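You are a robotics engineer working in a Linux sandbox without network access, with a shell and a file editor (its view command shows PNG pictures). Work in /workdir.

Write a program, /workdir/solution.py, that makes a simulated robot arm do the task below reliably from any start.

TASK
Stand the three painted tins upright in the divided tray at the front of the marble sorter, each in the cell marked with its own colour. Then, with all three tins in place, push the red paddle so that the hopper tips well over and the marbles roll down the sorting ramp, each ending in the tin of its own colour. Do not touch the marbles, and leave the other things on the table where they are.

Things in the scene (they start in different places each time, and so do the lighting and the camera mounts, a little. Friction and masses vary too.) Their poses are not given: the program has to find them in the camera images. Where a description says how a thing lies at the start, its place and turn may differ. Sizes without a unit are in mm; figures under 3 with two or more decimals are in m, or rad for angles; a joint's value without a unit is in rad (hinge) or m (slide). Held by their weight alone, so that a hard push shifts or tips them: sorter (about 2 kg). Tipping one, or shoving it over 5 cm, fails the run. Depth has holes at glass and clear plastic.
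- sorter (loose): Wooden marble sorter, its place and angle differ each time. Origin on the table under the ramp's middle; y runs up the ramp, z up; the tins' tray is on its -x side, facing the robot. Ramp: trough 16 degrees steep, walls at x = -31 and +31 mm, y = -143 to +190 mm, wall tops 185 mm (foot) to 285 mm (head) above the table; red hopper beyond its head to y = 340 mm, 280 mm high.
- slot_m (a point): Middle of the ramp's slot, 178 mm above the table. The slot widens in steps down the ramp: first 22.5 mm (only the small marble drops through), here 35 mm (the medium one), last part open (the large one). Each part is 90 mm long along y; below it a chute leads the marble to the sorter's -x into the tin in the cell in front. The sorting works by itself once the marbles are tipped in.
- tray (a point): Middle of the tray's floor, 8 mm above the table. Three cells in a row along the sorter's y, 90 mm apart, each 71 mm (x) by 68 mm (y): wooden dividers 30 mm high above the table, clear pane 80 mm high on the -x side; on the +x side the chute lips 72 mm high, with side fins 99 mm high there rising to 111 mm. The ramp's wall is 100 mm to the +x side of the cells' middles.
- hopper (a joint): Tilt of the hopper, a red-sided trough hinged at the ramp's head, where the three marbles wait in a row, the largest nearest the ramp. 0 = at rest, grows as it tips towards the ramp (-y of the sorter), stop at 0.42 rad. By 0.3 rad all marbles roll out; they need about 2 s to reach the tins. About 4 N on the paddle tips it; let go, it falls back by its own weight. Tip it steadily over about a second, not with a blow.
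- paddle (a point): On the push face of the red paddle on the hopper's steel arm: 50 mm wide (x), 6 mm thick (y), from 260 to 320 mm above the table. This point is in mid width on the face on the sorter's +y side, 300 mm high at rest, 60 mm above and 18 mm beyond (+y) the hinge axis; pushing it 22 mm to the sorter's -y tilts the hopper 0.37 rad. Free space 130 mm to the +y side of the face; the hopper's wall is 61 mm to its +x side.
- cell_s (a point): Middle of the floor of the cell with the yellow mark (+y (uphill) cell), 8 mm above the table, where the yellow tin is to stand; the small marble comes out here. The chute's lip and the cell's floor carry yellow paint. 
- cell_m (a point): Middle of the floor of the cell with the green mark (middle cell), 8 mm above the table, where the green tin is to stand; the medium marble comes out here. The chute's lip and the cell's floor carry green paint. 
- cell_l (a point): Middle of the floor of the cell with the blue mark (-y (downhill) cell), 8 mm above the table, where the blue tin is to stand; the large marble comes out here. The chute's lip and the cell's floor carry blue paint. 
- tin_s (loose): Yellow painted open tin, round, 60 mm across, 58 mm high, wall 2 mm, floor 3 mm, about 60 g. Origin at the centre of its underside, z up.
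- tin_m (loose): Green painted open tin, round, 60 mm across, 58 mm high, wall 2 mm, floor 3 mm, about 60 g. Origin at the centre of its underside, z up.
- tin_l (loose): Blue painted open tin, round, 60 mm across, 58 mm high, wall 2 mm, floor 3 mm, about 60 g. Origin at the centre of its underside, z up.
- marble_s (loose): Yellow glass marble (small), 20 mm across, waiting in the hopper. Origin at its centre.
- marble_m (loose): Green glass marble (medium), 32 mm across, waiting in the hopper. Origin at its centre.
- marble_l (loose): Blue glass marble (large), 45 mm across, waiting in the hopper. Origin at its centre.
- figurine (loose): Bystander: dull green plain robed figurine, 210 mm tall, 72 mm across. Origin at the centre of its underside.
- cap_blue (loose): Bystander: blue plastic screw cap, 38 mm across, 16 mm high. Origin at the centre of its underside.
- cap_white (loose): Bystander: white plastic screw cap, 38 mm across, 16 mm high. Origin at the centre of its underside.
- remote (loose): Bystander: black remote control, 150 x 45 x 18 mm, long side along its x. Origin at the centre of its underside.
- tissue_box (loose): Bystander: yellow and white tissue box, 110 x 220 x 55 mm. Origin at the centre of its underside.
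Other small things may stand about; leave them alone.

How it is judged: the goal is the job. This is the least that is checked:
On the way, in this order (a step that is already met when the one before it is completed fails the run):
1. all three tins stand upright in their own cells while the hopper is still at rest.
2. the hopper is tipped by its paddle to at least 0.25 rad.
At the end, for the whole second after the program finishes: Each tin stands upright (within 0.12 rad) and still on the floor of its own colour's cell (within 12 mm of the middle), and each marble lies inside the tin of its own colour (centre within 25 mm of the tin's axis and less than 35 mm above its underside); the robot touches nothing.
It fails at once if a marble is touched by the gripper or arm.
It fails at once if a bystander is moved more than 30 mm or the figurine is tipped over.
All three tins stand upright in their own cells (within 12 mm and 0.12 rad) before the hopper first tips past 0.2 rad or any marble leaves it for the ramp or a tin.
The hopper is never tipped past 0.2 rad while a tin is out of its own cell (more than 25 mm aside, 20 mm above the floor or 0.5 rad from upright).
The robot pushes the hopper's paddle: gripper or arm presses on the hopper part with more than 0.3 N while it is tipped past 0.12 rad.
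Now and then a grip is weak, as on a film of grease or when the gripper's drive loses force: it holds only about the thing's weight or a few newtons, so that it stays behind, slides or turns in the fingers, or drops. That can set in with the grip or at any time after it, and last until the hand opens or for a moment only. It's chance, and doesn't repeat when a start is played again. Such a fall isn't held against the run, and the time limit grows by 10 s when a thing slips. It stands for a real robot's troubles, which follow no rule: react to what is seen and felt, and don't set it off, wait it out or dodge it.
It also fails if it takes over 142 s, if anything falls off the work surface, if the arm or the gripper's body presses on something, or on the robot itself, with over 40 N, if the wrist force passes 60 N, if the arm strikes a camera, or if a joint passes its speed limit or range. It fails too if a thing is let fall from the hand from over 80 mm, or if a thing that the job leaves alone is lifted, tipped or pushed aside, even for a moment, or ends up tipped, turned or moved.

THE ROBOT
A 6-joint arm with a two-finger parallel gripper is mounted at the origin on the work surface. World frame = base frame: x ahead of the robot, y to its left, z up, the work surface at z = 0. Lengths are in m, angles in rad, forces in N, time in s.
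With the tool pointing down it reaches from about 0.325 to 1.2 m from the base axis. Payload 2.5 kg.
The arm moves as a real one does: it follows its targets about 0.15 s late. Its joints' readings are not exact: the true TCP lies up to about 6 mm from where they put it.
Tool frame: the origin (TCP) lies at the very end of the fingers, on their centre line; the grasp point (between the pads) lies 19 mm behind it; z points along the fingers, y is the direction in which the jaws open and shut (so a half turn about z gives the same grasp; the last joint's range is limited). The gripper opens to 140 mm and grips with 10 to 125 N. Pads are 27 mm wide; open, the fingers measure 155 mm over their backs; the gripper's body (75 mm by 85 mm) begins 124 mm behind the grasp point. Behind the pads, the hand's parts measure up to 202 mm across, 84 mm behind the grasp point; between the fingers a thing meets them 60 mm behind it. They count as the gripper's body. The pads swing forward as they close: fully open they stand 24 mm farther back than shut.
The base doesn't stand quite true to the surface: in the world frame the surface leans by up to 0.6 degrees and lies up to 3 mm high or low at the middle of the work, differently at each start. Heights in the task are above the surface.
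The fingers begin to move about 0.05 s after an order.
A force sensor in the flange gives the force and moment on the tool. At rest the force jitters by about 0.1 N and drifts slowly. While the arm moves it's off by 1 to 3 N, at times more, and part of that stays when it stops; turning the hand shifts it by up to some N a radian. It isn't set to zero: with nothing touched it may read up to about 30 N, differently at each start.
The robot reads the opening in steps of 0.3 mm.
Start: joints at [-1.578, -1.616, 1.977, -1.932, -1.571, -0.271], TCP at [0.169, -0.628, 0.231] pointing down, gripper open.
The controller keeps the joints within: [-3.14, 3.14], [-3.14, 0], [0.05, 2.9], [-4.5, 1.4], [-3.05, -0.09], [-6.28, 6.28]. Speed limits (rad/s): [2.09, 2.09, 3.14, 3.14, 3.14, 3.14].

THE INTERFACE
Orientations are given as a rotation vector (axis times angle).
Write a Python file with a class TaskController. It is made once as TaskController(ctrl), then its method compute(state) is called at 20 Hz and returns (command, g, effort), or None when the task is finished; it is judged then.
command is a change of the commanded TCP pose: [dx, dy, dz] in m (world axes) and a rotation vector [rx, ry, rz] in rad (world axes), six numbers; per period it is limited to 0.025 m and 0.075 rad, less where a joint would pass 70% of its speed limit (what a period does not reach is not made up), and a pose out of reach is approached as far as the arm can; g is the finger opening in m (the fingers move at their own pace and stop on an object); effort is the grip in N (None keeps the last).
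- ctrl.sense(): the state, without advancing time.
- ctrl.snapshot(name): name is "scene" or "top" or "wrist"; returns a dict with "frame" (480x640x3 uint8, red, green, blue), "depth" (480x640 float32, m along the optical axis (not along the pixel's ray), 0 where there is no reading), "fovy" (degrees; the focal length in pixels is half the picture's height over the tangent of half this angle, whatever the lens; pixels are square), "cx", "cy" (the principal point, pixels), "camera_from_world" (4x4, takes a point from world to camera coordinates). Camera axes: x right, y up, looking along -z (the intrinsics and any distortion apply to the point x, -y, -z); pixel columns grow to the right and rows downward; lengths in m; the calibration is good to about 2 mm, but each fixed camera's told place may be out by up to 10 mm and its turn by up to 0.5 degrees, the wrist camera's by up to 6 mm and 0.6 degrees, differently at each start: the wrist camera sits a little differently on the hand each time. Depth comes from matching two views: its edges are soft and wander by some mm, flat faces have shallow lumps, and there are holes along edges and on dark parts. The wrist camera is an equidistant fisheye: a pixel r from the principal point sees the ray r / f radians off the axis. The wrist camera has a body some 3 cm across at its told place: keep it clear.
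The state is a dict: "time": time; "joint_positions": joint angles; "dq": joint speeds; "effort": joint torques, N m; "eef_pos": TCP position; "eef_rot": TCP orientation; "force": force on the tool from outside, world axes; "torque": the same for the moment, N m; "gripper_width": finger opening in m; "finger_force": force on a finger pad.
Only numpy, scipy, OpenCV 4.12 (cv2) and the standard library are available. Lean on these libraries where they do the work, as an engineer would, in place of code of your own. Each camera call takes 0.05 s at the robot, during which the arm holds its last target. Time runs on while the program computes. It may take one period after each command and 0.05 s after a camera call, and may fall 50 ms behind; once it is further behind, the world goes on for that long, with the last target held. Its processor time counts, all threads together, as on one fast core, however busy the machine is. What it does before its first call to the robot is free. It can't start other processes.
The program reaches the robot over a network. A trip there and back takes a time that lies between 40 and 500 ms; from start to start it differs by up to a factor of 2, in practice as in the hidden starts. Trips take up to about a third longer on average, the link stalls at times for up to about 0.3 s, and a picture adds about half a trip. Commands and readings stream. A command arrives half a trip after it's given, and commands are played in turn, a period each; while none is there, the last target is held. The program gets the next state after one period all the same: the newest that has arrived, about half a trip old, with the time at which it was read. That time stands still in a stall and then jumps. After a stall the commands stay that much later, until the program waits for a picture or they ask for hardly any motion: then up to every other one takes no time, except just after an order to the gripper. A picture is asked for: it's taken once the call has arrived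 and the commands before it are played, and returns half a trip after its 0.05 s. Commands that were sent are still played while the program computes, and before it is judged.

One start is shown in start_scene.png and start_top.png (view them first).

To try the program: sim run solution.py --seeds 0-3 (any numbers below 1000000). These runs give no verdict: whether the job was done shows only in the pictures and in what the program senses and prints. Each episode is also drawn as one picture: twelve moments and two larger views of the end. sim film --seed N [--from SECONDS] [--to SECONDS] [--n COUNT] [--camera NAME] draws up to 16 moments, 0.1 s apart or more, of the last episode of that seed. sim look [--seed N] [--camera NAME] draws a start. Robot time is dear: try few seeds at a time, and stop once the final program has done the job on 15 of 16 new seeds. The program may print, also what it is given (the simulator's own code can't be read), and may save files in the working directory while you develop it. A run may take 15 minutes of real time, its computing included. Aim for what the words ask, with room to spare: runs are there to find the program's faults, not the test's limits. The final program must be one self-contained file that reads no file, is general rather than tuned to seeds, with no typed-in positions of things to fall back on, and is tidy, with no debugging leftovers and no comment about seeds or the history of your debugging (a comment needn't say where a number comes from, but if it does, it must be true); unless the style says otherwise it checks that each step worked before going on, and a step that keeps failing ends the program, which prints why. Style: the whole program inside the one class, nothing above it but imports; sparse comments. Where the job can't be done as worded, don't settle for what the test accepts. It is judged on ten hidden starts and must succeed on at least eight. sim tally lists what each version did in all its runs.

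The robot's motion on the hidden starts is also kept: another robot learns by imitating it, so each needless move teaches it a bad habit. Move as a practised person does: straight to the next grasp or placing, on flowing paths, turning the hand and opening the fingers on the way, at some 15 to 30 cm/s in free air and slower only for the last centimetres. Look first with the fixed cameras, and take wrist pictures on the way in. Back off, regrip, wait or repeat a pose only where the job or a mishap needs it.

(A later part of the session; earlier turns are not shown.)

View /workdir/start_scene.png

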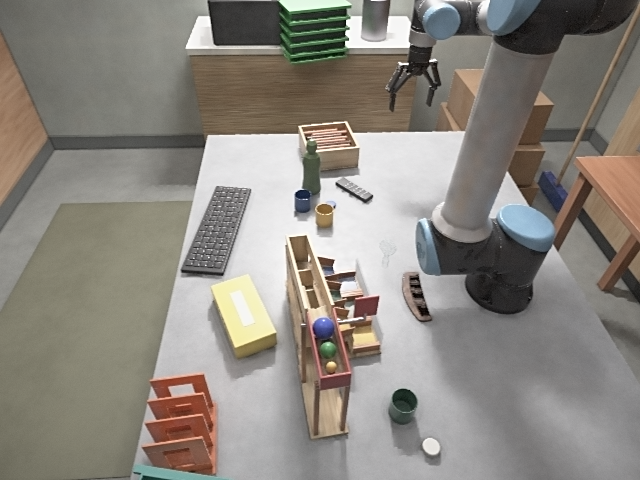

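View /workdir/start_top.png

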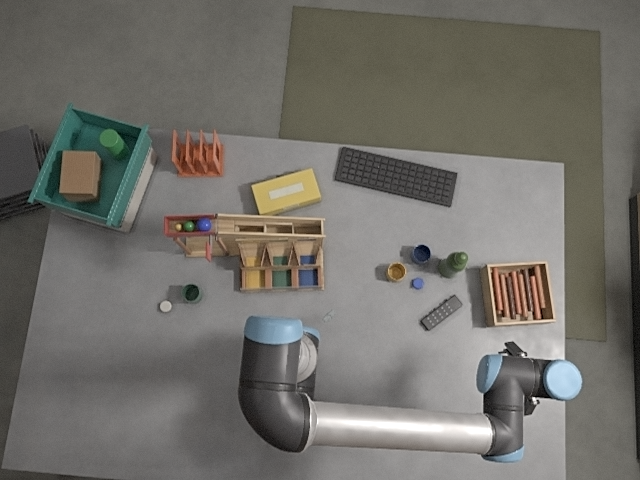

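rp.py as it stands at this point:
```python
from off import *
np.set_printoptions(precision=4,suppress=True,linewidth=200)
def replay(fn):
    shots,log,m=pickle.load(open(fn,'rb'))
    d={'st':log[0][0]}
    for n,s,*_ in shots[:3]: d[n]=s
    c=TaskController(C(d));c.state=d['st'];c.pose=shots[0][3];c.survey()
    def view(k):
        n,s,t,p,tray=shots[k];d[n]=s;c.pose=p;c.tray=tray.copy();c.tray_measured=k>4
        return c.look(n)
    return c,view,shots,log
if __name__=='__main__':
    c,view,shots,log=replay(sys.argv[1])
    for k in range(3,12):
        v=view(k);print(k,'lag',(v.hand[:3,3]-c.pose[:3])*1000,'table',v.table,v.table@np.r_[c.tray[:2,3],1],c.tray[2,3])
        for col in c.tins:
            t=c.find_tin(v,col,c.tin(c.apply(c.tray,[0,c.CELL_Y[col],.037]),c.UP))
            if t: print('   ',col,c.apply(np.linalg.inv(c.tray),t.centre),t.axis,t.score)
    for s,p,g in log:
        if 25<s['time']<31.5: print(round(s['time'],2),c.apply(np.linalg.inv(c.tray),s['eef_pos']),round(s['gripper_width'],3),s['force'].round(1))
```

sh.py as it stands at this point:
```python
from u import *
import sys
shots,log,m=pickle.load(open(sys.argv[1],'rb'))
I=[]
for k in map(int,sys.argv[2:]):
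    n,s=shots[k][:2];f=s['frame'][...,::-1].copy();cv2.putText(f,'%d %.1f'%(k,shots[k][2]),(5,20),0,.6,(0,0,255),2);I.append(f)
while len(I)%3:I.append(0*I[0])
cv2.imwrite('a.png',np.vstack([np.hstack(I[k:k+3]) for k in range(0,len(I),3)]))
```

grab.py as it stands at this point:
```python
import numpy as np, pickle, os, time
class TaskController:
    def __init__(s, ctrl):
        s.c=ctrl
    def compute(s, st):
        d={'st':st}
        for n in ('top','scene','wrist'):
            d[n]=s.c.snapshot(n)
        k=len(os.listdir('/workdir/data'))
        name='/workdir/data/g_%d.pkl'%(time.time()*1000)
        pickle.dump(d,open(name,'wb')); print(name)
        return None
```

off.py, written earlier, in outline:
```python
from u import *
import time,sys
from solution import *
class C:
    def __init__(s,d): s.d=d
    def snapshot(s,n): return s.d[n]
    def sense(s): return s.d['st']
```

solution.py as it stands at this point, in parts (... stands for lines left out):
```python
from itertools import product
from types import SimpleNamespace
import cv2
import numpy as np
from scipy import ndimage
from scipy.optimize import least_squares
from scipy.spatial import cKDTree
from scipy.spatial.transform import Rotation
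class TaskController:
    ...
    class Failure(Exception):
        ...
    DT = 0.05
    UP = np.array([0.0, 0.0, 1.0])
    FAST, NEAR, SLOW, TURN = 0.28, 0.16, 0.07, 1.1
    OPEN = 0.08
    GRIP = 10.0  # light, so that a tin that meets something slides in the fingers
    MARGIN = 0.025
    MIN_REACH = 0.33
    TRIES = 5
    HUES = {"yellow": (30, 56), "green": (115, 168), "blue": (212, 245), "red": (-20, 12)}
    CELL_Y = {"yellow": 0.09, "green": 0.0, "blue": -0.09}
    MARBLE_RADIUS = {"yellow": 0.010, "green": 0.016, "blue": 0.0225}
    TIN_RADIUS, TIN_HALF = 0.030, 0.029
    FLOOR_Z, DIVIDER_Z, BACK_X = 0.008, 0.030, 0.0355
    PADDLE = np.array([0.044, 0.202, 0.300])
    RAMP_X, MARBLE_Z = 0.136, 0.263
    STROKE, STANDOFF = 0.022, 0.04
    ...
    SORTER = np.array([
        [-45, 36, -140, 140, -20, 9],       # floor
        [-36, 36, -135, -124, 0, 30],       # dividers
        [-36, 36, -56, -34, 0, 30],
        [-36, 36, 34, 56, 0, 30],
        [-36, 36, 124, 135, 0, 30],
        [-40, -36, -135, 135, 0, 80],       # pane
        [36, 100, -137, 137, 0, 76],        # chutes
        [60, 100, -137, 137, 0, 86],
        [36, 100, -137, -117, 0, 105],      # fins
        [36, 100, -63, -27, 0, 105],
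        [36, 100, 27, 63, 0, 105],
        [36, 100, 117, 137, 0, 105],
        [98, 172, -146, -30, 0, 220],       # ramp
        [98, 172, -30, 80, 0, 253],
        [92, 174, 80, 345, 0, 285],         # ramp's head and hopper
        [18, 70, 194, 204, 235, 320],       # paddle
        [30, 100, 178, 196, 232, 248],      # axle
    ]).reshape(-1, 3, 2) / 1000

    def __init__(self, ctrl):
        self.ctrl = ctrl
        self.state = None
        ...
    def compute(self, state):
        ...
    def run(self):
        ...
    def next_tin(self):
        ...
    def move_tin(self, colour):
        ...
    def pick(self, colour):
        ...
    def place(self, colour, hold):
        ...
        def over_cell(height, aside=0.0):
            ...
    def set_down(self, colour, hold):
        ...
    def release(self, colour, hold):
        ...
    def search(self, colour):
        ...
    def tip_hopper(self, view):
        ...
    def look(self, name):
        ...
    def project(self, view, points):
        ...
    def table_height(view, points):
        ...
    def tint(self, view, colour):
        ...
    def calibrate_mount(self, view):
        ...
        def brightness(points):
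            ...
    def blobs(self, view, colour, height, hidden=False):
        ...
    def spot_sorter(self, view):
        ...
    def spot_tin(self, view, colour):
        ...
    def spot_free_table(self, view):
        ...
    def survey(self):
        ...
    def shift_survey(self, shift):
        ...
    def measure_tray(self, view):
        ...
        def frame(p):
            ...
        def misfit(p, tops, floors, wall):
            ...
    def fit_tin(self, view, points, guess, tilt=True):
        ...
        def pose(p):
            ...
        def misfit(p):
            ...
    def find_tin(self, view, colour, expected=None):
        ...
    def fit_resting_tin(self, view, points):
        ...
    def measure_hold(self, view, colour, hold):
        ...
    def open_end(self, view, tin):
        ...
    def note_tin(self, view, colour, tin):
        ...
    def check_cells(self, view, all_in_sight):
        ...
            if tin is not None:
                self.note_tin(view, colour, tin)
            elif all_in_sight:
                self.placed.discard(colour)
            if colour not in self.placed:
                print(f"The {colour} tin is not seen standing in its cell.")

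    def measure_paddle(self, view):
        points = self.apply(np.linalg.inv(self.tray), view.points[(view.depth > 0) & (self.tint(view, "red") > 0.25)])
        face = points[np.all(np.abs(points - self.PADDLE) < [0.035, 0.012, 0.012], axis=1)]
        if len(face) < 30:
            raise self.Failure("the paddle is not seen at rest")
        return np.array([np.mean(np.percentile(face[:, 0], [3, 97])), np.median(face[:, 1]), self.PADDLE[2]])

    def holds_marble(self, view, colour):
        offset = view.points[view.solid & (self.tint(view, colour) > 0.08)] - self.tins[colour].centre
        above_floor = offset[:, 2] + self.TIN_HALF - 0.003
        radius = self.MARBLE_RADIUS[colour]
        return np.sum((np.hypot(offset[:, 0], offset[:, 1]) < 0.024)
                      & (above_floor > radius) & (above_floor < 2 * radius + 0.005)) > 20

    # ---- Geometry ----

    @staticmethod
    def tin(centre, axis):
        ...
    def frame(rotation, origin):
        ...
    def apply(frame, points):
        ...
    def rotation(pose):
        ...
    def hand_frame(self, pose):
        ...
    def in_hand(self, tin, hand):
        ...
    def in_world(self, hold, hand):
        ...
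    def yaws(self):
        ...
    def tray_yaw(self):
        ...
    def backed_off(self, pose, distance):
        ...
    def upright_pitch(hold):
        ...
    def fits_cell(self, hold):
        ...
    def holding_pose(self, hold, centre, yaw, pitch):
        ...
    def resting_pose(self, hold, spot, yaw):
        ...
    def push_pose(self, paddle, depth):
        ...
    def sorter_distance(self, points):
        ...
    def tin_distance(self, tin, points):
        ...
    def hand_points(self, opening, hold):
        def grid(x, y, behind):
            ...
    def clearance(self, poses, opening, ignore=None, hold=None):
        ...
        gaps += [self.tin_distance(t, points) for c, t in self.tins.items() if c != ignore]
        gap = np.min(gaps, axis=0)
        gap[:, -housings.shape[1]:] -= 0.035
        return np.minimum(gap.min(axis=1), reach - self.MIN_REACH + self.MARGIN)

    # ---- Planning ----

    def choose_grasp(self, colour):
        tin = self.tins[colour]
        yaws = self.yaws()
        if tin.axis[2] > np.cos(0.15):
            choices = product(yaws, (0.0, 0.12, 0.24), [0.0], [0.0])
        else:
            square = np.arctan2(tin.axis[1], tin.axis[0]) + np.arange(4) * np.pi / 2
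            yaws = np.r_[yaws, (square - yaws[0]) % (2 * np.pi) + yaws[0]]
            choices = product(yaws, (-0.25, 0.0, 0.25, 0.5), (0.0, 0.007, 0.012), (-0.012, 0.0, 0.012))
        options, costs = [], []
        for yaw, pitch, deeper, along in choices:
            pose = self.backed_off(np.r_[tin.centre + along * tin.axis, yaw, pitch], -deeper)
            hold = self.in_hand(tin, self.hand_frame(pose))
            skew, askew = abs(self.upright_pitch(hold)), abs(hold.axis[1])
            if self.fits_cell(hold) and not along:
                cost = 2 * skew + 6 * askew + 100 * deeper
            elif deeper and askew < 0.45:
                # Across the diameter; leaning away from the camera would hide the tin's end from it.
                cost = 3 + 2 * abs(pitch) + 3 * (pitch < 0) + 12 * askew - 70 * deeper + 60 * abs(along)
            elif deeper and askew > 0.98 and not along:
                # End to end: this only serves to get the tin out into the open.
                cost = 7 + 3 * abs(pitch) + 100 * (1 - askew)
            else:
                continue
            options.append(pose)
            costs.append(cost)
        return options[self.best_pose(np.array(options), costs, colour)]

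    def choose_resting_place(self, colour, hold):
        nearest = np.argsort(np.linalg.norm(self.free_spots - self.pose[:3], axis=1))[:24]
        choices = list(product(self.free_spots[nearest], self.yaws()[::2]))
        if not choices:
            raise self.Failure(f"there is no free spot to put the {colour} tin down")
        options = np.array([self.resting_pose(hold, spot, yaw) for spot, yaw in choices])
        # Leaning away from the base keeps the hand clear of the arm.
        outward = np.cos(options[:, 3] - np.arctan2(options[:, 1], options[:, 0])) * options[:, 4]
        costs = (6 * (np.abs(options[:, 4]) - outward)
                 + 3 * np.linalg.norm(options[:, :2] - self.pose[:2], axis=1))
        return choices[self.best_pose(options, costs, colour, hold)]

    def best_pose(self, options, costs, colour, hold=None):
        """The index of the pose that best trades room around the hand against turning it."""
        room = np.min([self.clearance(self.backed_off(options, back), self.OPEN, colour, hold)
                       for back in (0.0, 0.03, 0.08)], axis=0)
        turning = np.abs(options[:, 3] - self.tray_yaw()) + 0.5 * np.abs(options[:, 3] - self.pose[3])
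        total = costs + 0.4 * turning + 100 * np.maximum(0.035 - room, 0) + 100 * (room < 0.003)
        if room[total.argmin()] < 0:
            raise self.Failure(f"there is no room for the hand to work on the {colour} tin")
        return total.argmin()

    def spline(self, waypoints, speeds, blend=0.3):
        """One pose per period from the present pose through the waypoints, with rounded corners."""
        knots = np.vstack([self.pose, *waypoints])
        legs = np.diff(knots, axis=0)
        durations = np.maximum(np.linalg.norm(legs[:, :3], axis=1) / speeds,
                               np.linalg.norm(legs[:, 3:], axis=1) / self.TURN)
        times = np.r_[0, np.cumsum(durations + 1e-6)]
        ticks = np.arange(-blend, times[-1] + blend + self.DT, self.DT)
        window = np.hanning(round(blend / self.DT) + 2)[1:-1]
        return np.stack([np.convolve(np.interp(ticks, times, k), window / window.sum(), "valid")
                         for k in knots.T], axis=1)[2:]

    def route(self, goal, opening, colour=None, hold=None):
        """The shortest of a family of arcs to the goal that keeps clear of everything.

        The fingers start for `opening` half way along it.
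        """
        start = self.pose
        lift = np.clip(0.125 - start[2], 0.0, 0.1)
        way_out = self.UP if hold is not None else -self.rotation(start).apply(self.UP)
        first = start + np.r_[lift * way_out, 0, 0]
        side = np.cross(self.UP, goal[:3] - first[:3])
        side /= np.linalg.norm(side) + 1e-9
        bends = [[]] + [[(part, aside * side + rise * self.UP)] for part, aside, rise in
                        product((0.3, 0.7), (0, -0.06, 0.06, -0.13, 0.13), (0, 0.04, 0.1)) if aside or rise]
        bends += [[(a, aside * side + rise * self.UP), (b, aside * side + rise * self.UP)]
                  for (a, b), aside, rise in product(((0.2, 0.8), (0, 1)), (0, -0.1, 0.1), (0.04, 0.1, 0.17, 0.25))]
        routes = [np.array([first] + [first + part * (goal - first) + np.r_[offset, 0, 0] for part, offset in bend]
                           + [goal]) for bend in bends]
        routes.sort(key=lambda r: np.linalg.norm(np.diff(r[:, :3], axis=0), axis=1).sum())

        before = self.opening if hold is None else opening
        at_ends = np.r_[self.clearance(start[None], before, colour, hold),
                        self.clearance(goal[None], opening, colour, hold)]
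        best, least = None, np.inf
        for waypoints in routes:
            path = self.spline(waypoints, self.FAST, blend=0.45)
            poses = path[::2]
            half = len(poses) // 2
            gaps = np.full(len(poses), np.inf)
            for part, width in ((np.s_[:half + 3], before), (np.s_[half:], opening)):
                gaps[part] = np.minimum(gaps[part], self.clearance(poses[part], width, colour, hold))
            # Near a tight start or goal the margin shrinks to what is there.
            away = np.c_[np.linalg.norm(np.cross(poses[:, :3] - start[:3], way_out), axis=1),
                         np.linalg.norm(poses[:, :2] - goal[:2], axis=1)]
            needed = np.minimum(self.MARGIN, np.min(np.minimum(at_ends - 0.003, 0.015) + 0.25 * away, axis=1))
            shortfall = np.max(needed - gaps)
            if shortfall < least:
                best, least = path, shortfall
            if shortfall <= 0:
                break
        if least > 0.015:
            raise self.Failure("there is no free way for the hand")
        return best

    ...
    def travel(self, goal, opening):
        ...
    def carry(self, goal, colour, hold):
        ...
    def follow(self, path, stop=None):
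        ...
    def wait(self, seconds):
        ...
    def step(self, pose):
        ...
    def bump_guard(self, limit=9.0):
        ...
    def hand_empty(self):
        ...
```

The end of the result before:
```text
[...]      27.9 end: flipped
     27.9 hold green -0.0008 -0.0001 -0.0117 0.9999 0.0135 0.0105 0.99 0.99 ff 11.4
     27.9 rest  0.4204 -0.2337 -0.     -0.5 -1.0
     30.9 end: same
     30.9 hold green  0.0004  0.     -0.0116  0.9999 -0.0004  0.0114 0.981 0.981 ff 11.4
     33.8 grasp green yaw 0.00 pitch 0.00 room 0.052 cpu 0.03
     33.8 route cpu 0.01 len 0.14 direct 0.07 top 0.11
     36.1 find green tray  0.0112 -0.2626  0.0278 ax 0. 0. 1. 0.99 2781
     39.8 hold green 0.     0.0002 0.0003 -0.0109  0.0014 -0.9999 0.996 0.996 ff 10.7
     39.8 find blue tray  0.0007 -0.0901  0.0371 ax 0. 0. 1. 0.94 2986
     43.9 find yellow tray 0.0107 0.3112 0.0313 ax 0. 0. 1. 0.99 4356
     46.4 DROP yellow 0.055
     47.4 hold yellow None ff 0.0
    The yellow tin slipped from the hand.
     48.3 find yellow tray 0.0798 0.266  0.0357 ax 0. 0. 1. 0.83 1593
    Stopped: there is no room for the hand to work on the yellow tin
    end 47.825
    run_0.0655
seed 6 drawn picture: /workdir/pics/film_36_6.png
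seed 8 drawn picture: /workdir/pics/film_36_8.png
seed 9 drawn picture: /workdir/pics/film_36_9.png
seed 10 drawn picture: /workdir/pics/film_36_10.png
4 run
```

```bash
cd /workdir; cat > t7.py <<'E'
from rp import *
for fn,col in(('0.0367','green'),('0.0655','yellow')):
    c,view,shots,log=replay('data/run_%s.pkl'%fn);v=view(len(shots)-1);c.tray_measured=True
    for k in c.tins:
        if k!=col: c.tins[k]=c.tin(c.apply(c.tray,[0,c.CELL_Y[k],.037]),c.UP)
    c.tins[col]=t=c.find_tin(v,col);print(c.apply(np.linalg.inv(c.tray),t.centre),t.axis,c.table_height(v,t.centre)-c.tray[2,3])
    for d in(0,.004,.007):
      for p in (0,.25,.5,.75):
        g=c.backed_off(np.r_[t.centre,c.tray_yaw(),p],-d);print(d,p,[c.clearance(c.backed_off(g,b)[None],.08,col).round(4) for b in(0,.03,.08)])
    try: g=c.choose_grasp(col);print(g[3]-c.tray_yaw(),g[4])
    except Exception as e: print(e)
L=c.apply(np.linalg.inv(c.tray),v.points[v.solid]);
c,view,shots,log=replay('data/run_0.0424.pkl');v=view(5)
L=c.apply(np.linalg.inv(c.tray),v.points[v.depth>.25])*1000;m=(L[:,0]>80)&(L[:,0]<120)&(L[:,2]>30)&(L[:,2]<200)&(L[:,1]>130)
print(np.histogram(L[m,1],np.arange(130,360,10)),np.percentile(L[m,0],[2,50]))
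E
python3 t7.py; python3 sh.py data/run_0.0655.pkl -1 -2 -3
```

View /workdir/a.png

```text
[-0.0014  0.0034  0.0365] [ 0.0219 -0.9997  0.0094] -0.0007031170274019653
0 0 [array([0.0087]), array([0.0087]), array([0.0284])]
0 0.25 [array([0.0057]), array([0.0088]), array([0.033])]
0 0.5 [array([-0.0128]), array([-0.0267]), array([-0.0497])]
0 0.75 [array([-0.0824]), array([-0.1016]), array([-0.1328])]
0.004 0 [array([0.0051]), array([0.0087]), array([0.0266])]
0.004 0.25 [array([0.0018]), array([0.0089]), array([0.0292])]
0.004 0.5 [array([-0.0109]), array([-0.0248]), array([-0.0479])]
0.004 0.75 [array([-0.0798]), array([-0.099]), array([-0.1304])]
0.007 0 [array([0.0021]), array([0.0087]), array([0.0256])]
0.007 0.25 [array([-0.0011]), array([0.0088]), array([0.0264])]
0.007 0.5 [array([-0.0095]), array([-0.0234]), array([-0.0465])]
0.007 0.75 [array([-0.0779]), array([-0.0971]), array([-0.1285])]
there is no room for the hand to work on the green tin
[0.0798 0.266  0.0357] [0. 0. 1.] -0.0020113167314043806
0 0 [array([-0.0234]), array([-0.0231]), array([-0.0224])]
0 0.25 [array([-0.0001]), array([-0.0006]), array([-0.0011])]
0 0.5 [array([0.0019]), array([0.0107]), array([0.0237])]
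0 0.75 [array([0.0045]), array([0.0121]), array([0.0431])]
0.004 0 [array([-0.0235]), array([-0.0231]), array([-0.0225])]
0.004 0.25 [array([-0.0011]), array([0.0017]), array([-0.001])]
0.004 0.5 [array([-0.0001]), array([0.0106]), array([0.0232])]
0.004 0.75 [array([0.0017]), array([0.0134]), array([0.0394])]
0.007 0 [array([-0.0235]), array([-0.0231]), array([-0.0225])]
0.007 0.25 [array([-0.0019]), array([0.0024]), array([-0.001])]
0.007 0.5 [array([-0.0015]), array([0.0112]), array([0.0224])]
0.007 0.75 [array([-0.0003]), array([0.0125]), array([0.0367])]
there is no room for the hand to work on the yellow tin
(array([  0,   0,   1,   3,  87, 576, 132,   9,   4,   0,   0,   0,   0,   0,   0,   0,   0,  42, 922,  99,   0,   2]), array([130, 140, 150, 160, 170, 180, 190, 200, 210, 220, 230, 240, 250, 260, 270, 280, 290, 300, 310, 320, 330, 340, 350])) [82.8151 97.4594]
```

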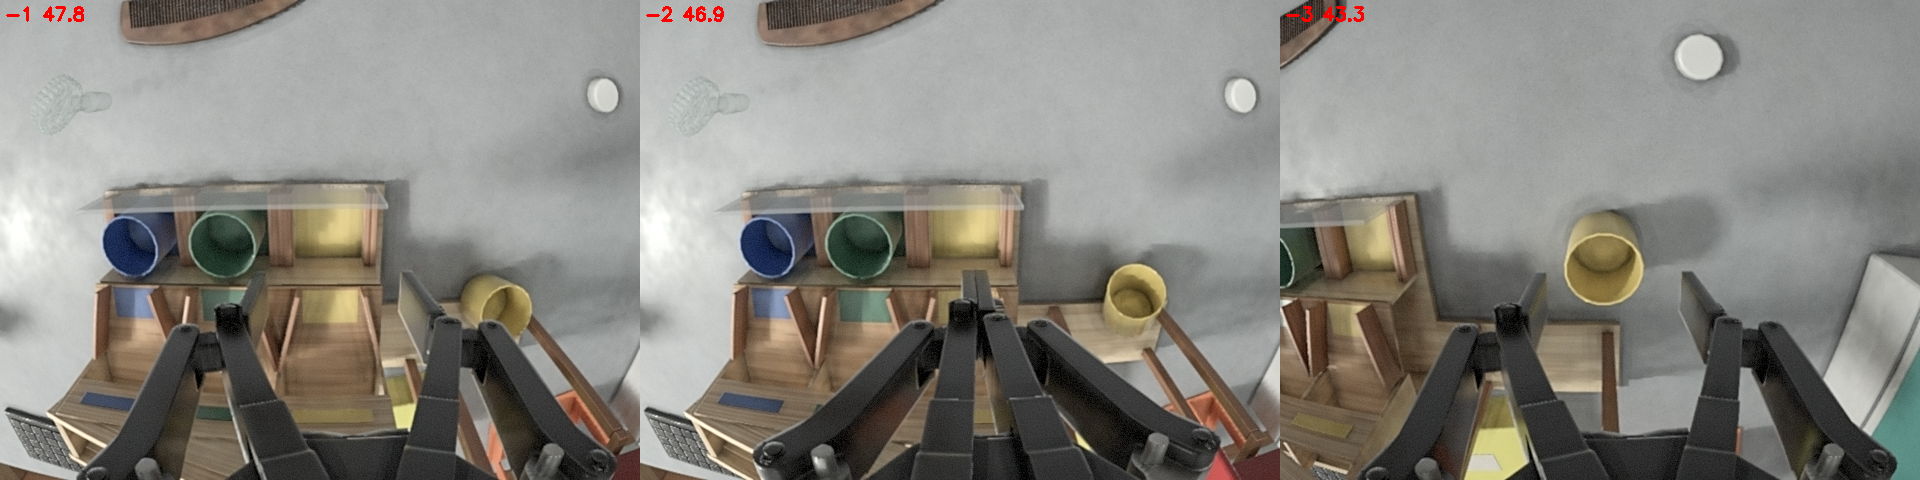

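```bash
cd /workdir; python3 - <<'E'
s=open('solution.py').read()
def rep(a,b):
    global s
    assert s.count(a)==1,a
    s=s.replace(a,b)
def sub(a,b,new):
    global s
    i=s.index(a);j=s.index(b,i);s=s[:i]+new+s[j:]
rep("        [92, 174, 80, 345, 0, 285],         # ramp's head and hopper\n","""        [94, 174, 80, 197, 0, 285],
        [92, 174, 197, 345, 215, 285],      # hopper, its legs and their foot
        [92, 174, 305, 326, 0, 215],
        [88, 176, 140, 330, -20, 9],
""")
sub("    def choose_grasp(","        options, costs = [], []",'''    def choose_grasp(self, colour):
        tin, yaws = self.tins[colour], self.yaws()
        grasp = None
        if tin.axis[2] > np.cos(0.15):
            grasp = self.best_grasp(colour, product(yaws, (0.0, 0.12, 0.24), [0.0], [0.0]))
        if grasp is None:
            square = np.arctan2(tin.axis[1], tin.axis[0]) + np.arange(4) * np.pi / 2
            yaws = np.r_[yaws, (square - yaws[0]) % (2 * np.pi) + yaws[0]]
            grasp = self.best_grasp(colour, product(yaws, (-0.25, 0.0, 0.25, 0.5, 0.7),
                                                    (0.0, 0.005, 0.012), (-0.012, 0.0, 0.012)))
        if grasp is None:
            raise self.Failure(f"there is no room for the hand at the {colour} tin")
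        return grasp

    def best_grasp(self, colour, choices):
        """Choices give yaw, pitch, and the fingertips' depth past the centre and offset along the axis."""
        tin = self.tins[colour]
''')
rep("        return options[self.best_pose(np.array(options), costs, colour)]","        best = self.best_pose(np.array(options), costs, colour)\n        return None if best is None else options[best]")
rep('''        if not choices:
            raise self.Failure(f"there is no free spot to put the {colour} tin down")
        options = np.array([self.resting_pose(hold, spot, yaw) for spot, yaw in choices])
''','''        options = np.reshape([self.resting_pose(hold, spot, yaw) for spot, yaw in choices], (-1, 5))
''')
rep("        return choices[self.best_pose(options, costs, colour, hold)]",'''        best = self.best_pose(options, costs, colour, hold)
        if best is None:
            raise self.Failure(f"there is no free spot to put the {colour} tin down")
        return choices[best]''')
rep('''against turning it."""
''','''against turning it, or None."""
        if len(options) == 0:
            return None
''')
sub("        total = costs + 0.4","    def spline(",'''        total = costs + 0.4 * turning + 100 * np.maximum(0.035 - room, 0) + 1000 * np.maximum(0.004 - room, 0)
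        return np.where(room > 0.001, total, np.inf).argmin() if room.max() > 0.001 else None

''')
open('solution.py','w').write(s)
E
python3 t7.py | grep -v '^0[ .][0-9. ]*\['; cat -n solution.py | sed -n 1,250p; awk 'length>110' solution.py
```

```text
[-0.0014  0.0034  0.0365] [ 0.0219 -0.9997  0.0094] -0.0007031170274019653
-0.0683530707371598 0.0
[0.0801 0.2661 0.0368] [0. 0. 1.] -0.002015145844463795
0.25 0.7
(array([  0,   0,   1,   3,  87, 576, 132,   9,   4,   0,   0,   0,   0,   0,   0,   0,   0,  42, 922,  99,   0,   2]), array([130, 140, 150, 160, 170, 180, 190, 200, 210, 220, 230, 240, 250, 260, 270, 280, 290, 300, 310, 320, 330, 340, 350])) [82.8151 97.4594]
     1	from itertools import product
     2	from types import SimpleNamespace
     3	
     4	import cv2
     5	import numpy as np
     6	from scipy import ndimage
     7	from scipy.optimize import least_squares
     8	from scipy.spatial import cKDTree
     9	from scipy.spatial.transform import Rotation
    10	
    11	
    12	class TaskController:
    13	    """Stands each tin in its cell of the marble sorter, then tips the hopper.
    14	
    15	    A hand pose is (x, y, z, yaw, pitch): yaw is the heading of the hand's camera side and
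    16	    pitch its lean towards that side. A tin is its centre and the axis out of its opening.
    17	    The tray frame has the sorter's axes and lies on the table under the middle cell.
    18	    """
    19	
    20	    class Failure(Exception):
    21	        pass
    22	
    23	    DT = 0.05
    24	    UP = np.array([0.0, 0.0, 1.0])
    25	    FAST, NEAR, SLOW, TURN = 0.28, 0.16, 0.07, 1.1
    26	    OPEN = 0.08
    27	    GRIP = 10.0  # light, so that a tin that meets something slides in the fingers
    28	    MARGIN = 0.025
    29	    MIN_REACH = 0.33
    30	    TRIES = 5
    31	
    32	    HUES = {"yellow": (30, 56), "green": (115, 168), "blue": (212, 245), "red": (-20, 12)}
    33	    CELL_Y = {"yellow": 0.09, "green": 0.0, "blue": -0.09}
    34	    MARBLE_RADIUS = {"yellow": 0.010, "green": 0.016, "blue": 0.0225}
    35	    TIN_RADIUS, TIN_HALF = 0.030, 0.029
    36	    FLOOR_Z, DIVIDER_Z, BACK_X = 0.008, 0.030, 0.0355
    37	    PADDLE = np.array([0.044, 0.202, 0.300])
    38	    RAMP_X, MARBLE_Z = 0.136, 0.263
    39	    STROKE, STANDOFF = 0.022, 0.04
    40	    # Boxes in the tray frame: x, y and z ranges.
    41	    SORTER = np.array([
    42	        [-45, 36, -140, 140, -20, 9],       # floor
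    43	        [-36, 36, -135, -124, 0, 30],       # dividers
    44	        [-36, 36, -56, -34, 0, 30],
    45	        [-36, 36, 34, 56, 0, 30],
    46	        [-36, 36, 124, 135, 0, 30],
    47	        [-40, -36, -135, 135, 0, 80],       # pane
    48	        [36, 100, -137, 137, 0, 76],        # chutes
    49	        [60, 100, -137, 137, 0, 86],
    50	        [36, 100, -137, -117, 0, 105],      # fins
    51	        [36, 100, -63, -27, 0, 105],
    52	        [36, 100, 27, 63, 0, 105],
    53	        [36, 100, 117, 137, 0, 105],
    54	        [98, 172, -146, -30, 0, 220],       # ramp
    55	        [98, 172, -30, 80, 0, 253],
    56	        [94, 174, 80, 197, 0, 285],
    57	        [92, 174, 197, 345, 215, 285],      # hopper, its legs and their foot
    58	        [92, 174, 305, 326, 0, 215],
    59	        [88, 176, 140, 330, -20, 9],
    60	        [18, 70, 194, 204, 235, 320],       # paddle
    61	        [30, 100, 178, 196, 232, 248],      # axle
    62	    ]).reshape(-1, 3, 2) / 1000
    63	
    64	    def __init__(self, ctrl):
    65	        self.ctrl = ctrl
    66	        self.state = None
    67	        self.pose = None
    68	        self.opening = None
    69	        self.rays = {}
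    70	        self.camera_in_hand = None
    71	        self.mount_error = np.zeros(3)
    72	        self.tray = None
    73	        self.tray_measured = False
    74	        self.clutter = None
    75	        self.free_spots = None
    76	        self.tins = {}
    77	        self.placed = set()
    78	        self.tries = dict.fromkeys(self.CELL_Y, 0)
    79	        self.script = self.run()
    80	
    81	    def compute(self, state):
    82	        self.state = state
    83	        try:
    84	            return next(self.script, None)
    85	        except self.Failure as why:
    86	            print(f"Stopped: {why}")
    87	            return None
    88	
    89	    # ---- The job ----
    90	
    91	    def run(self):
    92	        side = Rotation.from_rotvec(self.state["eef_rot"]).apply([1, 0, 0])
    93	        self.pose = np.r_[self.state["eef_pos"], np.arctan2(side[1], side[0]), 0.0]
    94	        self.opening = self.state["gripper_width"]
    95	        self.survey()
    96	        for _ in range(self.TRIES):
    97	            while len(self.placed) < len(self.CELL_Y):
    98	                yield from self.move_tin(self.next_tin())
    99	            yield from self.travel(self.push_pose(self.PADDLE, -self.STANDOFF), 0.0)
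   100	            view = self.look("wrist")
   101	            self.check_cells(view, all_in_sight=True)
   102	            if len(self.placed) == len(self.CELL_Y):
   103	                yield from self.tip_hopper(view)
   104	                print("Done: each marble lies in the tin of its colour.")
   105	                return
   106	        raise self.Failure("the tins do not stay in their cells")
   107	
   108	    def next_tin(self):
   109	        waiting = [c for c in self.CELL_Y if c not in self.placed]
   110	        in_tray = [c for c in waiting if self.sorter_distance(self.tins[c].centre) < 0.04]
   111	        return min(in_tray or waiting,
   112	                   key=lambda c: np.linalg.norm(self.tins[c].centre - self.pose[:3]))
   113	
   114	    def move_tin(self, colour):
   115	        self.tries[colour] += 1
   116	        if self.tries[colour] > 2 * self.TRIES:
   117	            raise self.Failure(f"the {colour} tin could not be brought to its cell")
   118	        hold = yield from self.pick(colour)
   119	        if hold is None:
   120	            return
   121	        if not self.fits_cell(hold):
   122	            yield from self.carry(self.pose + [0, 0, 0.12, 0, 0], colour, hold)
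   123	            hold = self.measure_hold(self.look("wrist"), colour, hold)
   124	        if hold is not None:
   125	            put = self.place if self.fits_cell(hold) else self.set_down
   126	            if (yield from put(colour, hold)):
   127	                return
   128	        print(f"The {colour} tin slipped from the hand.")
   129	        self.opening = self.OPEN
   130	        yield from self.wait(0.4)
   131	        yield from self.search(colour)
   132	
   133	    def pick(self, colour):
   134	        """Grips the tin and returns how it lies in the hand, or None if it needs a new approach."""
   135	        expected = self.tins[colour]
   136	        grasp = self.choose_grasp(colour)
   137	        yield from self.travel(self.backed_off(grasp, 0.08), self.OPEN)
   138	        view = self.look("wrist")
   139	        tin = self.find_tin(view, colour, expected)
   140	        if tin is None:
   141	            print(f"The {colour} tin is not where it was.")
   142	            yield from self.search(colour)
   143	            return None
   144	        shift = tin.centre - expected.centre
   145	        if sum(self.tries.values()) == 1 and np.linalg.norm(shift) < 0.04:
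   146	            self.shift_survey(shift)
   147	        self.note_tin(view, colour, tin)
   148	        if colour in self.placed or np.linalg.norm(shift) > 0.04 or abs(tin.axis @ expected.axis) < 0.97:
   149	            return None
   150	        grasp[:3] += shift
   151	        hover = self.pose
   152	        path = self.spline([self.backed_off(grasp, 0.055), self.backed_off(grasp, 0.012), grasp],
   153	                           [self.NEAR, self.NEAR, self.SLOW])
   154	        if not (yield from self.follow(path, self.bump_guard())):
   155	            print(f"The fingers met something at the {colour} tin.")
   156	            yield from self.follow(self.spline([hover], [self.NEAR]))
   157	            return None
   158	        yield from self.wait(0.1)
   159	        self.opening = 0.0
   160	        yield from self.wait(0.3)
   161	        return self.in_hand(tin, self.hand_frame(grasp))
   162	
   163	    def place(self, colour, hold):
   164	        """Carries the tin to its cell. Returns False if it is lost on the way."""
   165	        def over_cell(height, aside=0.0):
   166	            spot = [aside, self.CELL_Y[colour], self.FLOOR_Z + self.TIN_HALF + height]
   167	            return self.holding_pose(hold, self.apply(self.tray, spot), self.tray_yaw(), self.upright_pitch(hold))
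   168	
   169	        if not (yield from self.carry(over_cell(0.115, -0.005), colour, hold)):
   170	            return False
   171	        for _ in range(3):
   172	            view = self.look("wrist")
   173	            hold = self.measure_hold(view, colour, hold)
   174	            if hold is None:
   175	                return False
   176	            self.measure_tray(view)
   177	            if not self.tray_measured:
   178	                raise self.Failure("the wrist camera does not find the tray")
   179	            self.check_cells(view, all_in_sight=False)
   180	            if not self.fits_cell(hold):
   181	                print(f"The {colour} tin has turned in the fingers.")
   182	                return (yield from self.set_down(colour, hold))
   183	            hover, bump = self.pose, self.bump_guard()
   184	            path = self.spline([over_cell(0.105), over_cell(0.02), over_cell(0.001)],
   185	                               [self.NEAR, self.NEAR, self.SLOW])
   186	            if (yield from self.follow(path, lambda: bump() or self.hand_empty())):
   187	                yield from self.release(colour, hold)
   188	                self.placed.add(colour)
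   189	                return True
   190	            yield from self.follow(self.spline([np.r_[self.pose[:2], hover[2:]]], [self.NEAR]))
   191	            if self.hand_empty():
   192	                return False
   193	            print(f"The {colour} tin caught on the way into its cell.")
   194	        raise self.Failure(f"the {colour} tin does not go into its cell")
   195	
   196	    def set_down(self, colour, hold):
   197	        """Puts a badly held tin on a free spot, turned towards upright, to be gripped afresh."""
   198	        spot, yaw = self.choose_resting_place(colour, hold)
   199	        if not (yield from self.carry(np.r_[spot[:2], 0.15, yaw, 0.0], colour, hold)):
   200	            return False
   201	        view = self.look("wrist")
   202	        seen = self.measure_hold(view, colour, hold)
   203	        if seen is None:
   204	            return False
   205	        if seen.axis @ hold.axis > 0.8:
   206	            hold = seen
   207	        spot = np.r_[spot[:2], self.table_height(view, spot)]
   208	        goal = self.resting_pose(hold, spot, yaw)
   209	        if not (yield from self.carry(goal + [0, 0, 0.04, 0, 0], colour, hold)):
   210	            return False
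   211	        yield from self.follow(self.spline([goal], [self.SLOW]), self.bump_guard())
   212	        yield from self.release(colour, hold)
   213	        yield from self.wait(0.3)
   214	        axis = self.tins[colour].axis
   215	        axis = self.UP if axis[2] > 0.7 else axis * [1, 1, 0] / np.hypot(*axis[:2])
   216	        self.tins[colour] = self.tin(spot + self.TIN_HALF * self.UP, axis)
   217	        return True
   218	
   219	    def release(self, colour, hold):
   220	        yield from self.wait(0.15)
   221	        self.opening = self.OPEN
   222	        yield from self.wait(0.15)
   223	        self.tins[colour] = self.in_world(hold, self.hand_frame(self.pose))
   224	
   225	    def search(self, colour):
   226	        """Finds a lost tin: from where the hand is, from higher up, then with the top camera."""
   227	        for attempt in range(4):
   228	            if attempt:
   229	                spot = self.pose if attempt == 1 else self.spot_tin(self.look("top"), colour)
   230	                if spot is None:
   231	                    spot = self.apply(self.tray, [0, -0.25 * np.sign(self.pose[1]), 0])
   232	                spot = spot[:2] * max(1, 0.4 / np.hypot(*spot[:2]))
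   233	                yield from self.travel(np.r_[spot, 0.36, self.tray_yaw(), 0.0], self.OPEN)
   234	            view = self.look("wrist")
   235	            if not self.tray_measured:
   236	                self.measure_tray(view)
   237	            tin = self.find_tin(view, colour)
   238	            if tin is not None:
   239	                self.note_tin(view, colour, tin)
   240	                return
   241	        raise self.Failure(f"the {colour} tin is nowhere to be seen")
   242	
   243	    def tip_hopper(self, view):
   244	        for extra in (0.0, 0.002, 0.004):
   245	            paddle = self.measure_paddle(view)
   246	            touch, tipped = (self.push_pose(paddle, d) for d in (-0.005, self.STROKE + extra))
   247	            path = self.spline([touch, tipped], [0.1, 0.022])
   248	            yield from self.follow(path, self.bump_guard(14.0))
   249	            yield from self.wait(1.5)
   250	            yield from self.follow(self.spline([touch, self.push_pose(paddle, -self.STANDOFF)], [0.04, 0.1]))
            return self.holding_pose(hold, self.apply(self.tray, spot), self.tray_yaw(), self.upright_pitch(hold))
                best, least = self.frame(turn, green + miss / 2 - self.FLOOR_Z * self.UP), np.linalg.norm(miss)
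        points = self.apply(np.linalg.inv(self.tray), view.points[(view.depth > 0) & (self.tint(view, "red") > 0.25)])
        return np.concatenate([pose[..., :3] - distance * self.rotation(pose).apply(self.UP), pose[..., 3:]], axis=-1)
        gaps = [self.sorter_distance(points), self.clutter.query(points, distance_upper_bound=0.06)[0] - 0.006]
                  for (a, b), aside, rise in product(((0.2, 0.8), (0, 1)), (0, -0.1, 0.1), (0.04, 0.1, 0.17, 0.25))]
        routes = [np.array([first] + [first + part * (goal - first) + np.r_[offset, 0, 0] for part, offset in bend]
```

```bash
cd /workdir; python3 - <<'E'
s=open('solution.py').read()
def rep(a,b):
    global s
    assert s.count(a)==1,a
    s=s.replace(a,b)
def sub(a,b,new):
    global s
    i=s.index(a);j=s.index(b,i);s=s[:i]+new+s[j:]
sub("    def measure_paddle","    def holds_marble",'''    def measure_paddle(self, view):
        """The point to push, in the tray frame: mid width on the face, 20 mm below the top."""
        red = view.points[(view.depth > 0) & (self.tint(view, "red") > 0.25)]
        red = self.apply(np.linalg.inv(self.tray), red)
        paddle = red[np.all(np.abs(red - self.PADDLE) < [0.035, 0.014, 0.035], axis=1)]
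        face = paddle[np.abs(paddle[:, 2] - self.PADDLE[2]) < 0.012]
        if len(face) < 30:
            raise self.Failure("the paddle is not seen at rest")
        return np.array([np.mean(np.percentile(face[:, 0], [3, 97])), np.median(face[:, 1]),
                         np.percentile(paddle[:, 2], 95) - 0.02])

''')
rep('''            spot = [aside, self.CELL_Y[colour], self.FLOOR_Z + self.TIN_HALF + height]
            return self.holding_pose(hold, self.apply(self.tray, spot), self.tray_yaw(), self.upright_pitch(hold))''','''            spot = self.apply(self.tray, [aside, self.CELL_Y[colour], self.FLOOR_Z + self.TIN_HALF + height])
            return self.holding_pose(hold, spot, self.tray_yaw(), self.upright_pitch(hold))''')
rep("                best, least = self.frame(turn, green + miss / 2 - self.FLOOR_Z * self.UP), np.linalg.norm(miss)","                least = np.linalg.norm(miss)\n                best = self.frame(turn, green + miss / 2 - self.FLOOR_Z * self.UP)")
rep("        return np.concatenate([pose[..., :3] - distance * self.rotation(pose).apply(self.UP), pose[..., 3:]], axis=-1)","        position = pose[..., :3] - distance * self.rotation(pose).apply(self.UP)\n        return np.concatenate([position, pose[..., 3:]], axis=-1)")
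rep("gaps = [self.sorter_distance(points), self.clutter","gaps = [self.sorter_distance(points),\n                self.clutter")
sub("        bends = [[]] +","        routes.sort(",'''        single = product(((0.3,), (0.7,)), (0, -0.06, 0.06, -0.13, 0.13), (0, 0.04, 0.1))
        double = product(((0.2, 0.8), (0, 1)), (0, -0.1, 0.1), (0.04, 0.1, 0.17, 0.25))
        routes = []
        for parts, aside, rise in [*single, *double]:
            bend = np.r_[aside * side + rise * self.UP, 0, 0]
            routes.append(np.array([first, *(first + part * (goal - first) + bend for part in parts), goal]))
''')
open('solution.py','w').write(s)
E
cat > t8.py <<'E'
from rp import *
import glob
for fn in sorted(glob.glob('data/run_*.pkl')):
    try: c,view,shots,log=replay(fn)
    except Exception as e: continue
    if shots[-1][3][2]<.28 or shots[-2][3][2]<.28: continue
    v=view(len(shots)-2);c.tray_measured=True
    for k in c.tins: c.tins[k]=c.find_tin(v,k,c.tin(c.apply(c.tray,[0,c.CELL_Y[k],.037]),c.UP))
    print(fn,c.measure_paddle(v),[round(t.score,2) for t in c.tins.values()],end=' ')
    for v in (v,view(len(shots)-1)):
        o=[]
        for colour in c.tins:
            offset = v.points[v.solid & (c.tint(v, colour) > 0.08)] - c.tins[colour].centre
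            a=offset[:,2]+.026;r=c.MARBLE_RADIUS[colour]
            o.append(int(np.sum((np.hypot(offset[:,0],offset[:,1])<.024)&(a>r)&(a<2*r+.005))))
        print(o,end=' ')
    print()
E
python3 t8.py
for i in $(seq 12 39); do sim run grab.py --seeds $i >/dev/null; mv data/g_* data/s$i.pkl; done
cat > t9.py <<'E'
from off import *
np.set_printoptions(precision=3,suppress=True,linewidth=200);ims=[]
for i in range(40):
    try: c,d=make(i)
    except Exception as e: print(i,'FAIL',e);continue
    v=c.look('top');f=v.frame.copy()
    for k,col in zip(c.tins,((255,255,0),(0,255,0),(0,128,255))): cv2.circle(f,tuple(c.project(v,c.tins[k].centre).astype(int)),13,col)
    for b in c.SORTER[[0,-2]]: cv2.polylines(f,[cv2.convexHull(c.project(v,c.apply(c.tray,list(product(*b)))).astype(np.int32))],True,(0,255,255))
    ims.append(f[170:350,130:490]);c.opening=.14;o=[]
    def go(g,op,k=None,h=None):
        t=time.process_time();p=c.route(g,op,k,h);t=time.process_time()-t
        gap=c.clearance(p[len(p)//4:-len(p)//6],op,k,h).min() if h else c.clearance(p[len(p)//2:],op).min()
        L=np.linalg.norm(np.diff(p[:,:3],axis=0),axis=1).sum();o.append('%.2f/%.2f/%2.0f%s'%(L,p[:,2].max(),gap*1000,'!%.1f'%t if t>.2 else ''));c.pose=g;c.opening=op
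    try:
      while len(c.placed)<3:
        k=c.next_tin();g=c.choose_grasp(k);go(c.backed_off(g,.08),.08);c.pose=g;h=c.in_hand(c.tins[k],c.hand_frame(g))
        P=lambda z:c.holding_pose(h,c.apply(c.tray,[0,c.CELL_Y[k],.037+z]),c.tray_yaw(),c.upright_pitch(h))
        go(P(.115),.06,k,h);c.pose=P(0);c.opening=.08;c.tins[k]=c.in_world(h,c.hand_frame(c.pose));c.placed.add(k)
      go(c.push_pose(c.PADDLE,-.04),0.)
    except c.Failure as e: o.append(str(e))
    print(i,c.mount_error*1000,' '.join(o))
I=ims[12:]+[0*ims[0]]*5
cv2.imwrite('a.png',np.vstack([np.hstack(I[k:k+5]) for k in range(0,30,5)])[...,::-1])
E
OMP_NUM_THREADS=1 python3 t9.py
```

View /workdir/a.png

```text
data/run_0.0097.pkl [0.0437 0.2014 0.3014] [np.float64(0.84), np.float64(0.98), np.float64(0.96)] [0, 0, 2] [30, 121, 630] 
data/run_0.0124.pkl [0.0409 0.2011 0.3016] [np.float64(0.82), np.float64(0.97), np.float64(0.96)] [0, 0, 18] [106, 274, 593] 
data/run_0.0189.pkl [0.045  0.2013 0.2989] [np.float64(0.86), np.float64(0.98), np.float64(0.96)] [0, 0, 4] [75, 183, 581] 
data/run_0.0235.pkl [0.0433 0.1984 0.3005] [np.float64(0.81), np.float64(0.99), np.float64(0.97)] [0, 0, 2] [112, 226, 606] 
data/run_0.0424.pkl [0.0484 0.1989 0.3038] [np.float64(0.81), np.float64(0.86), np.float64(0.88)] [0, 0, 3] [138, 175, 560] 
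data/run_0.0699.pkl [0.0434 0.201  0.3026] [np.float64(0.83), np.float64(0.98), np.float64(0.94)] [0, 0, 22] [106, 261, 519] 
data/run_0.0733.pkl [0.0447 0.2006 0.3022] [np.float64(0.85), np.float64(0.95), np.float64(0.98)] [0, 0, 0] [157, 245, 704] 
data/run_0.0736.pkl [0.0456 0.2019 0.2998] [np.float64(0.85), np.float64(0.97), np.float64(1.0)] [0, 0, 0] [41, 171, 627] 
0 [ 3.6 -1.2  1.5] 0.37/0.23/54 0.56/0.18/28 0.28/0.12/41 0.37/0.15/26 0.53/0.15/47 0.41/0.18/26 0.64/0.39/38
1 [2.1 4.5 1.5] 0.41/0.23/54 0.57/0.18/31 0.39/0.12/27 0.50/0.17/26 0.31/0.12/39 0.51/0.18/27 0.44/0.30/36
2 [ 4.8 -0.6 -0.9] 0.42/0.23/48 0.41/0.17/19!0.3 0.32/0.12/25 0.54/0.18/42 0.22/0.12/33 0.30/0.15/24 0.50/0.30/25
3 [0.6 0.  2.1] 0.40/0.23/54 0.54/0.17/27 0.29/0.12/39 0.38/0.15/24 0.30/0.12/34 0.25/0.17/23 0.64/0.39/38
4 [-0.9  0.  -4.2] 0.39/0.23/54 0.51/0.17/25 0.34/0.12/33 0.45/0.17/24 0.30/0.15/40 0.50/0.18/32 0.44/0.30/36
5 [-4.5 -0.6 -2.1] 0.43/0.23/54 0.34/0.17/25 0.43/0.12/49 0.65/0.23/31 0.31/0.12/43 0.40/0.15/24 0.50/0.30/25
6 [ 0.6 -1.8  3.9] 0.47/0.23/52 0.42/0.18/26 0.30/0.15/32 0.45/0.22/24 0.35/0.12/51 0.51/0.15/28 0.64/0.39/38
7 [0.6 1.5 2.1] 0.46/0.23/54 0.47/0.18/28 0.29/0.12/37 0.26/0.15/25 0.52/0.15/25 0.37/0.18/25 0.64/0.39/38
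8 [1.8 2.1 1.8] 0.45/0.23/54 0.41/0.17/26 0.35/0.12/45 0.53/0.15/28 0.37/0.12/47 0.46/0.18/26 0.48/0.30/23
9 [-0.3 -2.1  1.5] 0.40/0.23/49 0.43/0.17/24 0.26/0.12/40 0.46/0.18/31 0.39/0.12/54 0.46/0.15/28 0.50/0.30/25
10 [ 3.6  4.2 -3.3] 0.36/0.23/54 0.39/0.17/25 0.41/0.15/28 0.53/0.22/26 0.40/0.12/31 0.41/0.15/29 0.43/0.30/36
11 [ 5.1 -2.1 -2.1] 0.30/0.23/54 0.52/0.18/30 0.31/0.16/25 0.44/0.22/21 0.37/0.15/52 0.52/0.15/24 0.64/0.39/38
12 [-1.8  1.2  4.2] 0.46/0.23/54 0.43/0.15/22 0.41/0.12/54 0.56/0.15/30 0.34/0.12/28 0.49/0.22/28 0.50/0.30/25
13 [ 0.  -3.   2.4] 0.46/0.23/54 0.51/0.17/23 0.26/0.12/27 0.43/0.15/22 0.42/0.12/41 0.54/0.18/32 0.48/0.30/23
14 [ 2.4 -0.6  0.6] 0.49/0.23/40 0.39/0.18/27 0.23/0.12/38 0.43/0.17/23 0.26/0.12/24 0.42/0.15/24 0.48/0.30/25
15 FAIL the top camera does not show the sorter and all three tins
16 FAIL the top camera does not show the sorter and all three tins
17 [-0.9 -1.2 -1.8] 0.32/0.23/54 0.53/0.17/26 0.34/0.15/42 0.45/0.18/32 0.35/0.12/54 0.50/0.15/26 0.64/0.39/38
18 [ 3.9 -0.3  3.9] 0.39/0.23/54 0.52/0.18/26 0.37/0.12/28 0.48/0.17/25 0.37/0.15/34 0.56/0.18/29 0.44/0.30/36
19 [ 1.5  3.6 -0.3] 0.54/0.23/50 0.26/0.17/21 0.43/0.12/40 0.71/0.32/31!0.2 0.40/0.12/45 0.36/0.15/27 0.44/0.30/36
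20 [0.6 0.  1.5] 0.32/0.23/49 0.47/0.18/28 0.31/0.12/41 0.51/0.18/27 0.46/0.12/54 0.56/0.15/36 0.50/0.30/25
21 [-1.8 -0.3  1.2] 0.44/0.23/54 0.44/0.17/23 0.32/0.15/38 0.44/0.18/32 0.37/0.12/54 0.52/0.15/23 0.64/0.39/38
22 [ 1.2 -0.6 -1.2] 0.37/0.23/54 0.34/0.15/23 0.27/0.15/41 0.39/0.18/31 0.46/0.16/24 0.38/0.15/28 0.44/0.30/36
23 [ 2.7 -1.2  3.9] 0.31/0.23/54 0.49/0.18/30 0.35/0.12/36 0.28/0.15/24 0.54/0.21/37 0.35/0.18/26 0.64/0.39/38
24 [-4.8  5.1 -2.1] 0.41/0.23/54 0.34/0.17/24 0.26/0.15/29 0.50/0.17/25 0.33/0.12/42 0.43/0.15/23 0.50/0.30/25
25 FAIL the top camera does not show the sorter and all three tins
26 [5.4 2.1 0.9] 0.45/0.23/54 0.30/0.15/25 0.34/0.15/26 0.50/0.22/31 0.41/0.12/54 0.57/0.15/28 0.64/0.39/38
27 [-0.3 -3.9 -2.1] 0.36/0.23/54 0.50/0.17/26 0.37/0.12/48 0.55/0.15/27 0.42/0.15/34 0.52/0.18/26 0.50/0.30/25
28 [-2.7  2.4 -2.7] 0.47/0.23/54 0.40/0.18/27 0.38/0.12/38 0.33/0.17/26 0.62/0.21/31 0.82/0.31/61!0.3 0.44/0.30/36
29 [2.7 0.  2.7] 0.36/0.23/54 0.44/0.17/23 0.46/0.12/42 0.61/0.18/27 0.24/0.12/37 0.32/0.15/26 0.50/0.30/25
30 FAIL the top camera does not show the sorter and all three tins
31 [-2.4 -4.2  0.9] 0.41/0.23/54 0.49/0.15/23 0.33/0.12/46 0.43/0.15/31 0.44/0.12/30 0.32/0.17/21 0.64/0.39/38!0.2
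32 [0.  1.8 2.1] 0.41/0.23/54 0.39/0.17/23 0.47/0.20/40 0.37/0.18/26 0.55/0.12/39 0.41/0.15/25 0.44/0.30/36
33 [-5.4  0.6 -0.6] 0.33/0.23/54 0.50/0.18/29 0.39/0.12/32 0.26/0.15/24 0.63/0.15/43 0.54/0.18/29 0.50/0.30/25
34 [3.6 2.1 1.2] 0.37/0.23/54 0.41/0.15/24 0.42/0.12/43 0.52/0.15/23 0.37/0.12/40 0.56/0.18/23 0.43/0.30/36
35 [ 3.9 -0.9 -4.2] 0.41/0.23/54 0.52/0.18/27 0.33/0.12/45 0.50/0.15/26 0.39/0.20/36 0.46/0.22/27 0.50/0.30/25
36 [-0.6 -2.1 -3. ] 0.39/0.23/46 0.47/0.18/28 0.31/0.15/41 0.50/0.18/27 0.28/0.12/39 0.38/0.15/24 0.48/0.30/25
37 [ 1.2  1.5 -3.6] 0.33/0.23/54 0.55/0.15/27 0.25/0.12/43 0.34/0.15/24 0.42/0.15/37 0.35/0.18/27 0.64/0.39/38
38 FAIL the top camera does not show the sorter and all three tins
39 [-2.4 -1.8  0.3] 0.39/0.23/54 0.28/0.15/23 0.34/0.15/42 0.44/0.18/25 0.50/0.12/54 0.45/0.15/38 0.44/0.30/36
Traceback (most recent call last):
  File "/workdir/t9.py", line 23, in <module>
    cv2.imwrite('a.png',np.vstack([np.hstack(I[k:k+5]) for k in range(0,30,5)])[...,::-1])
                        ~~~~~~~~~^^^^^^^^^^^^^^^^^^^^^^^^^^^^^^^^^^^^^^^^^^^^^^
ValueError: all the input array dimensions except for the concatenation axis must match exactly, but along dimension 1, the array at index 0 has size 1800 and the array at index 5 has size 1080
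```

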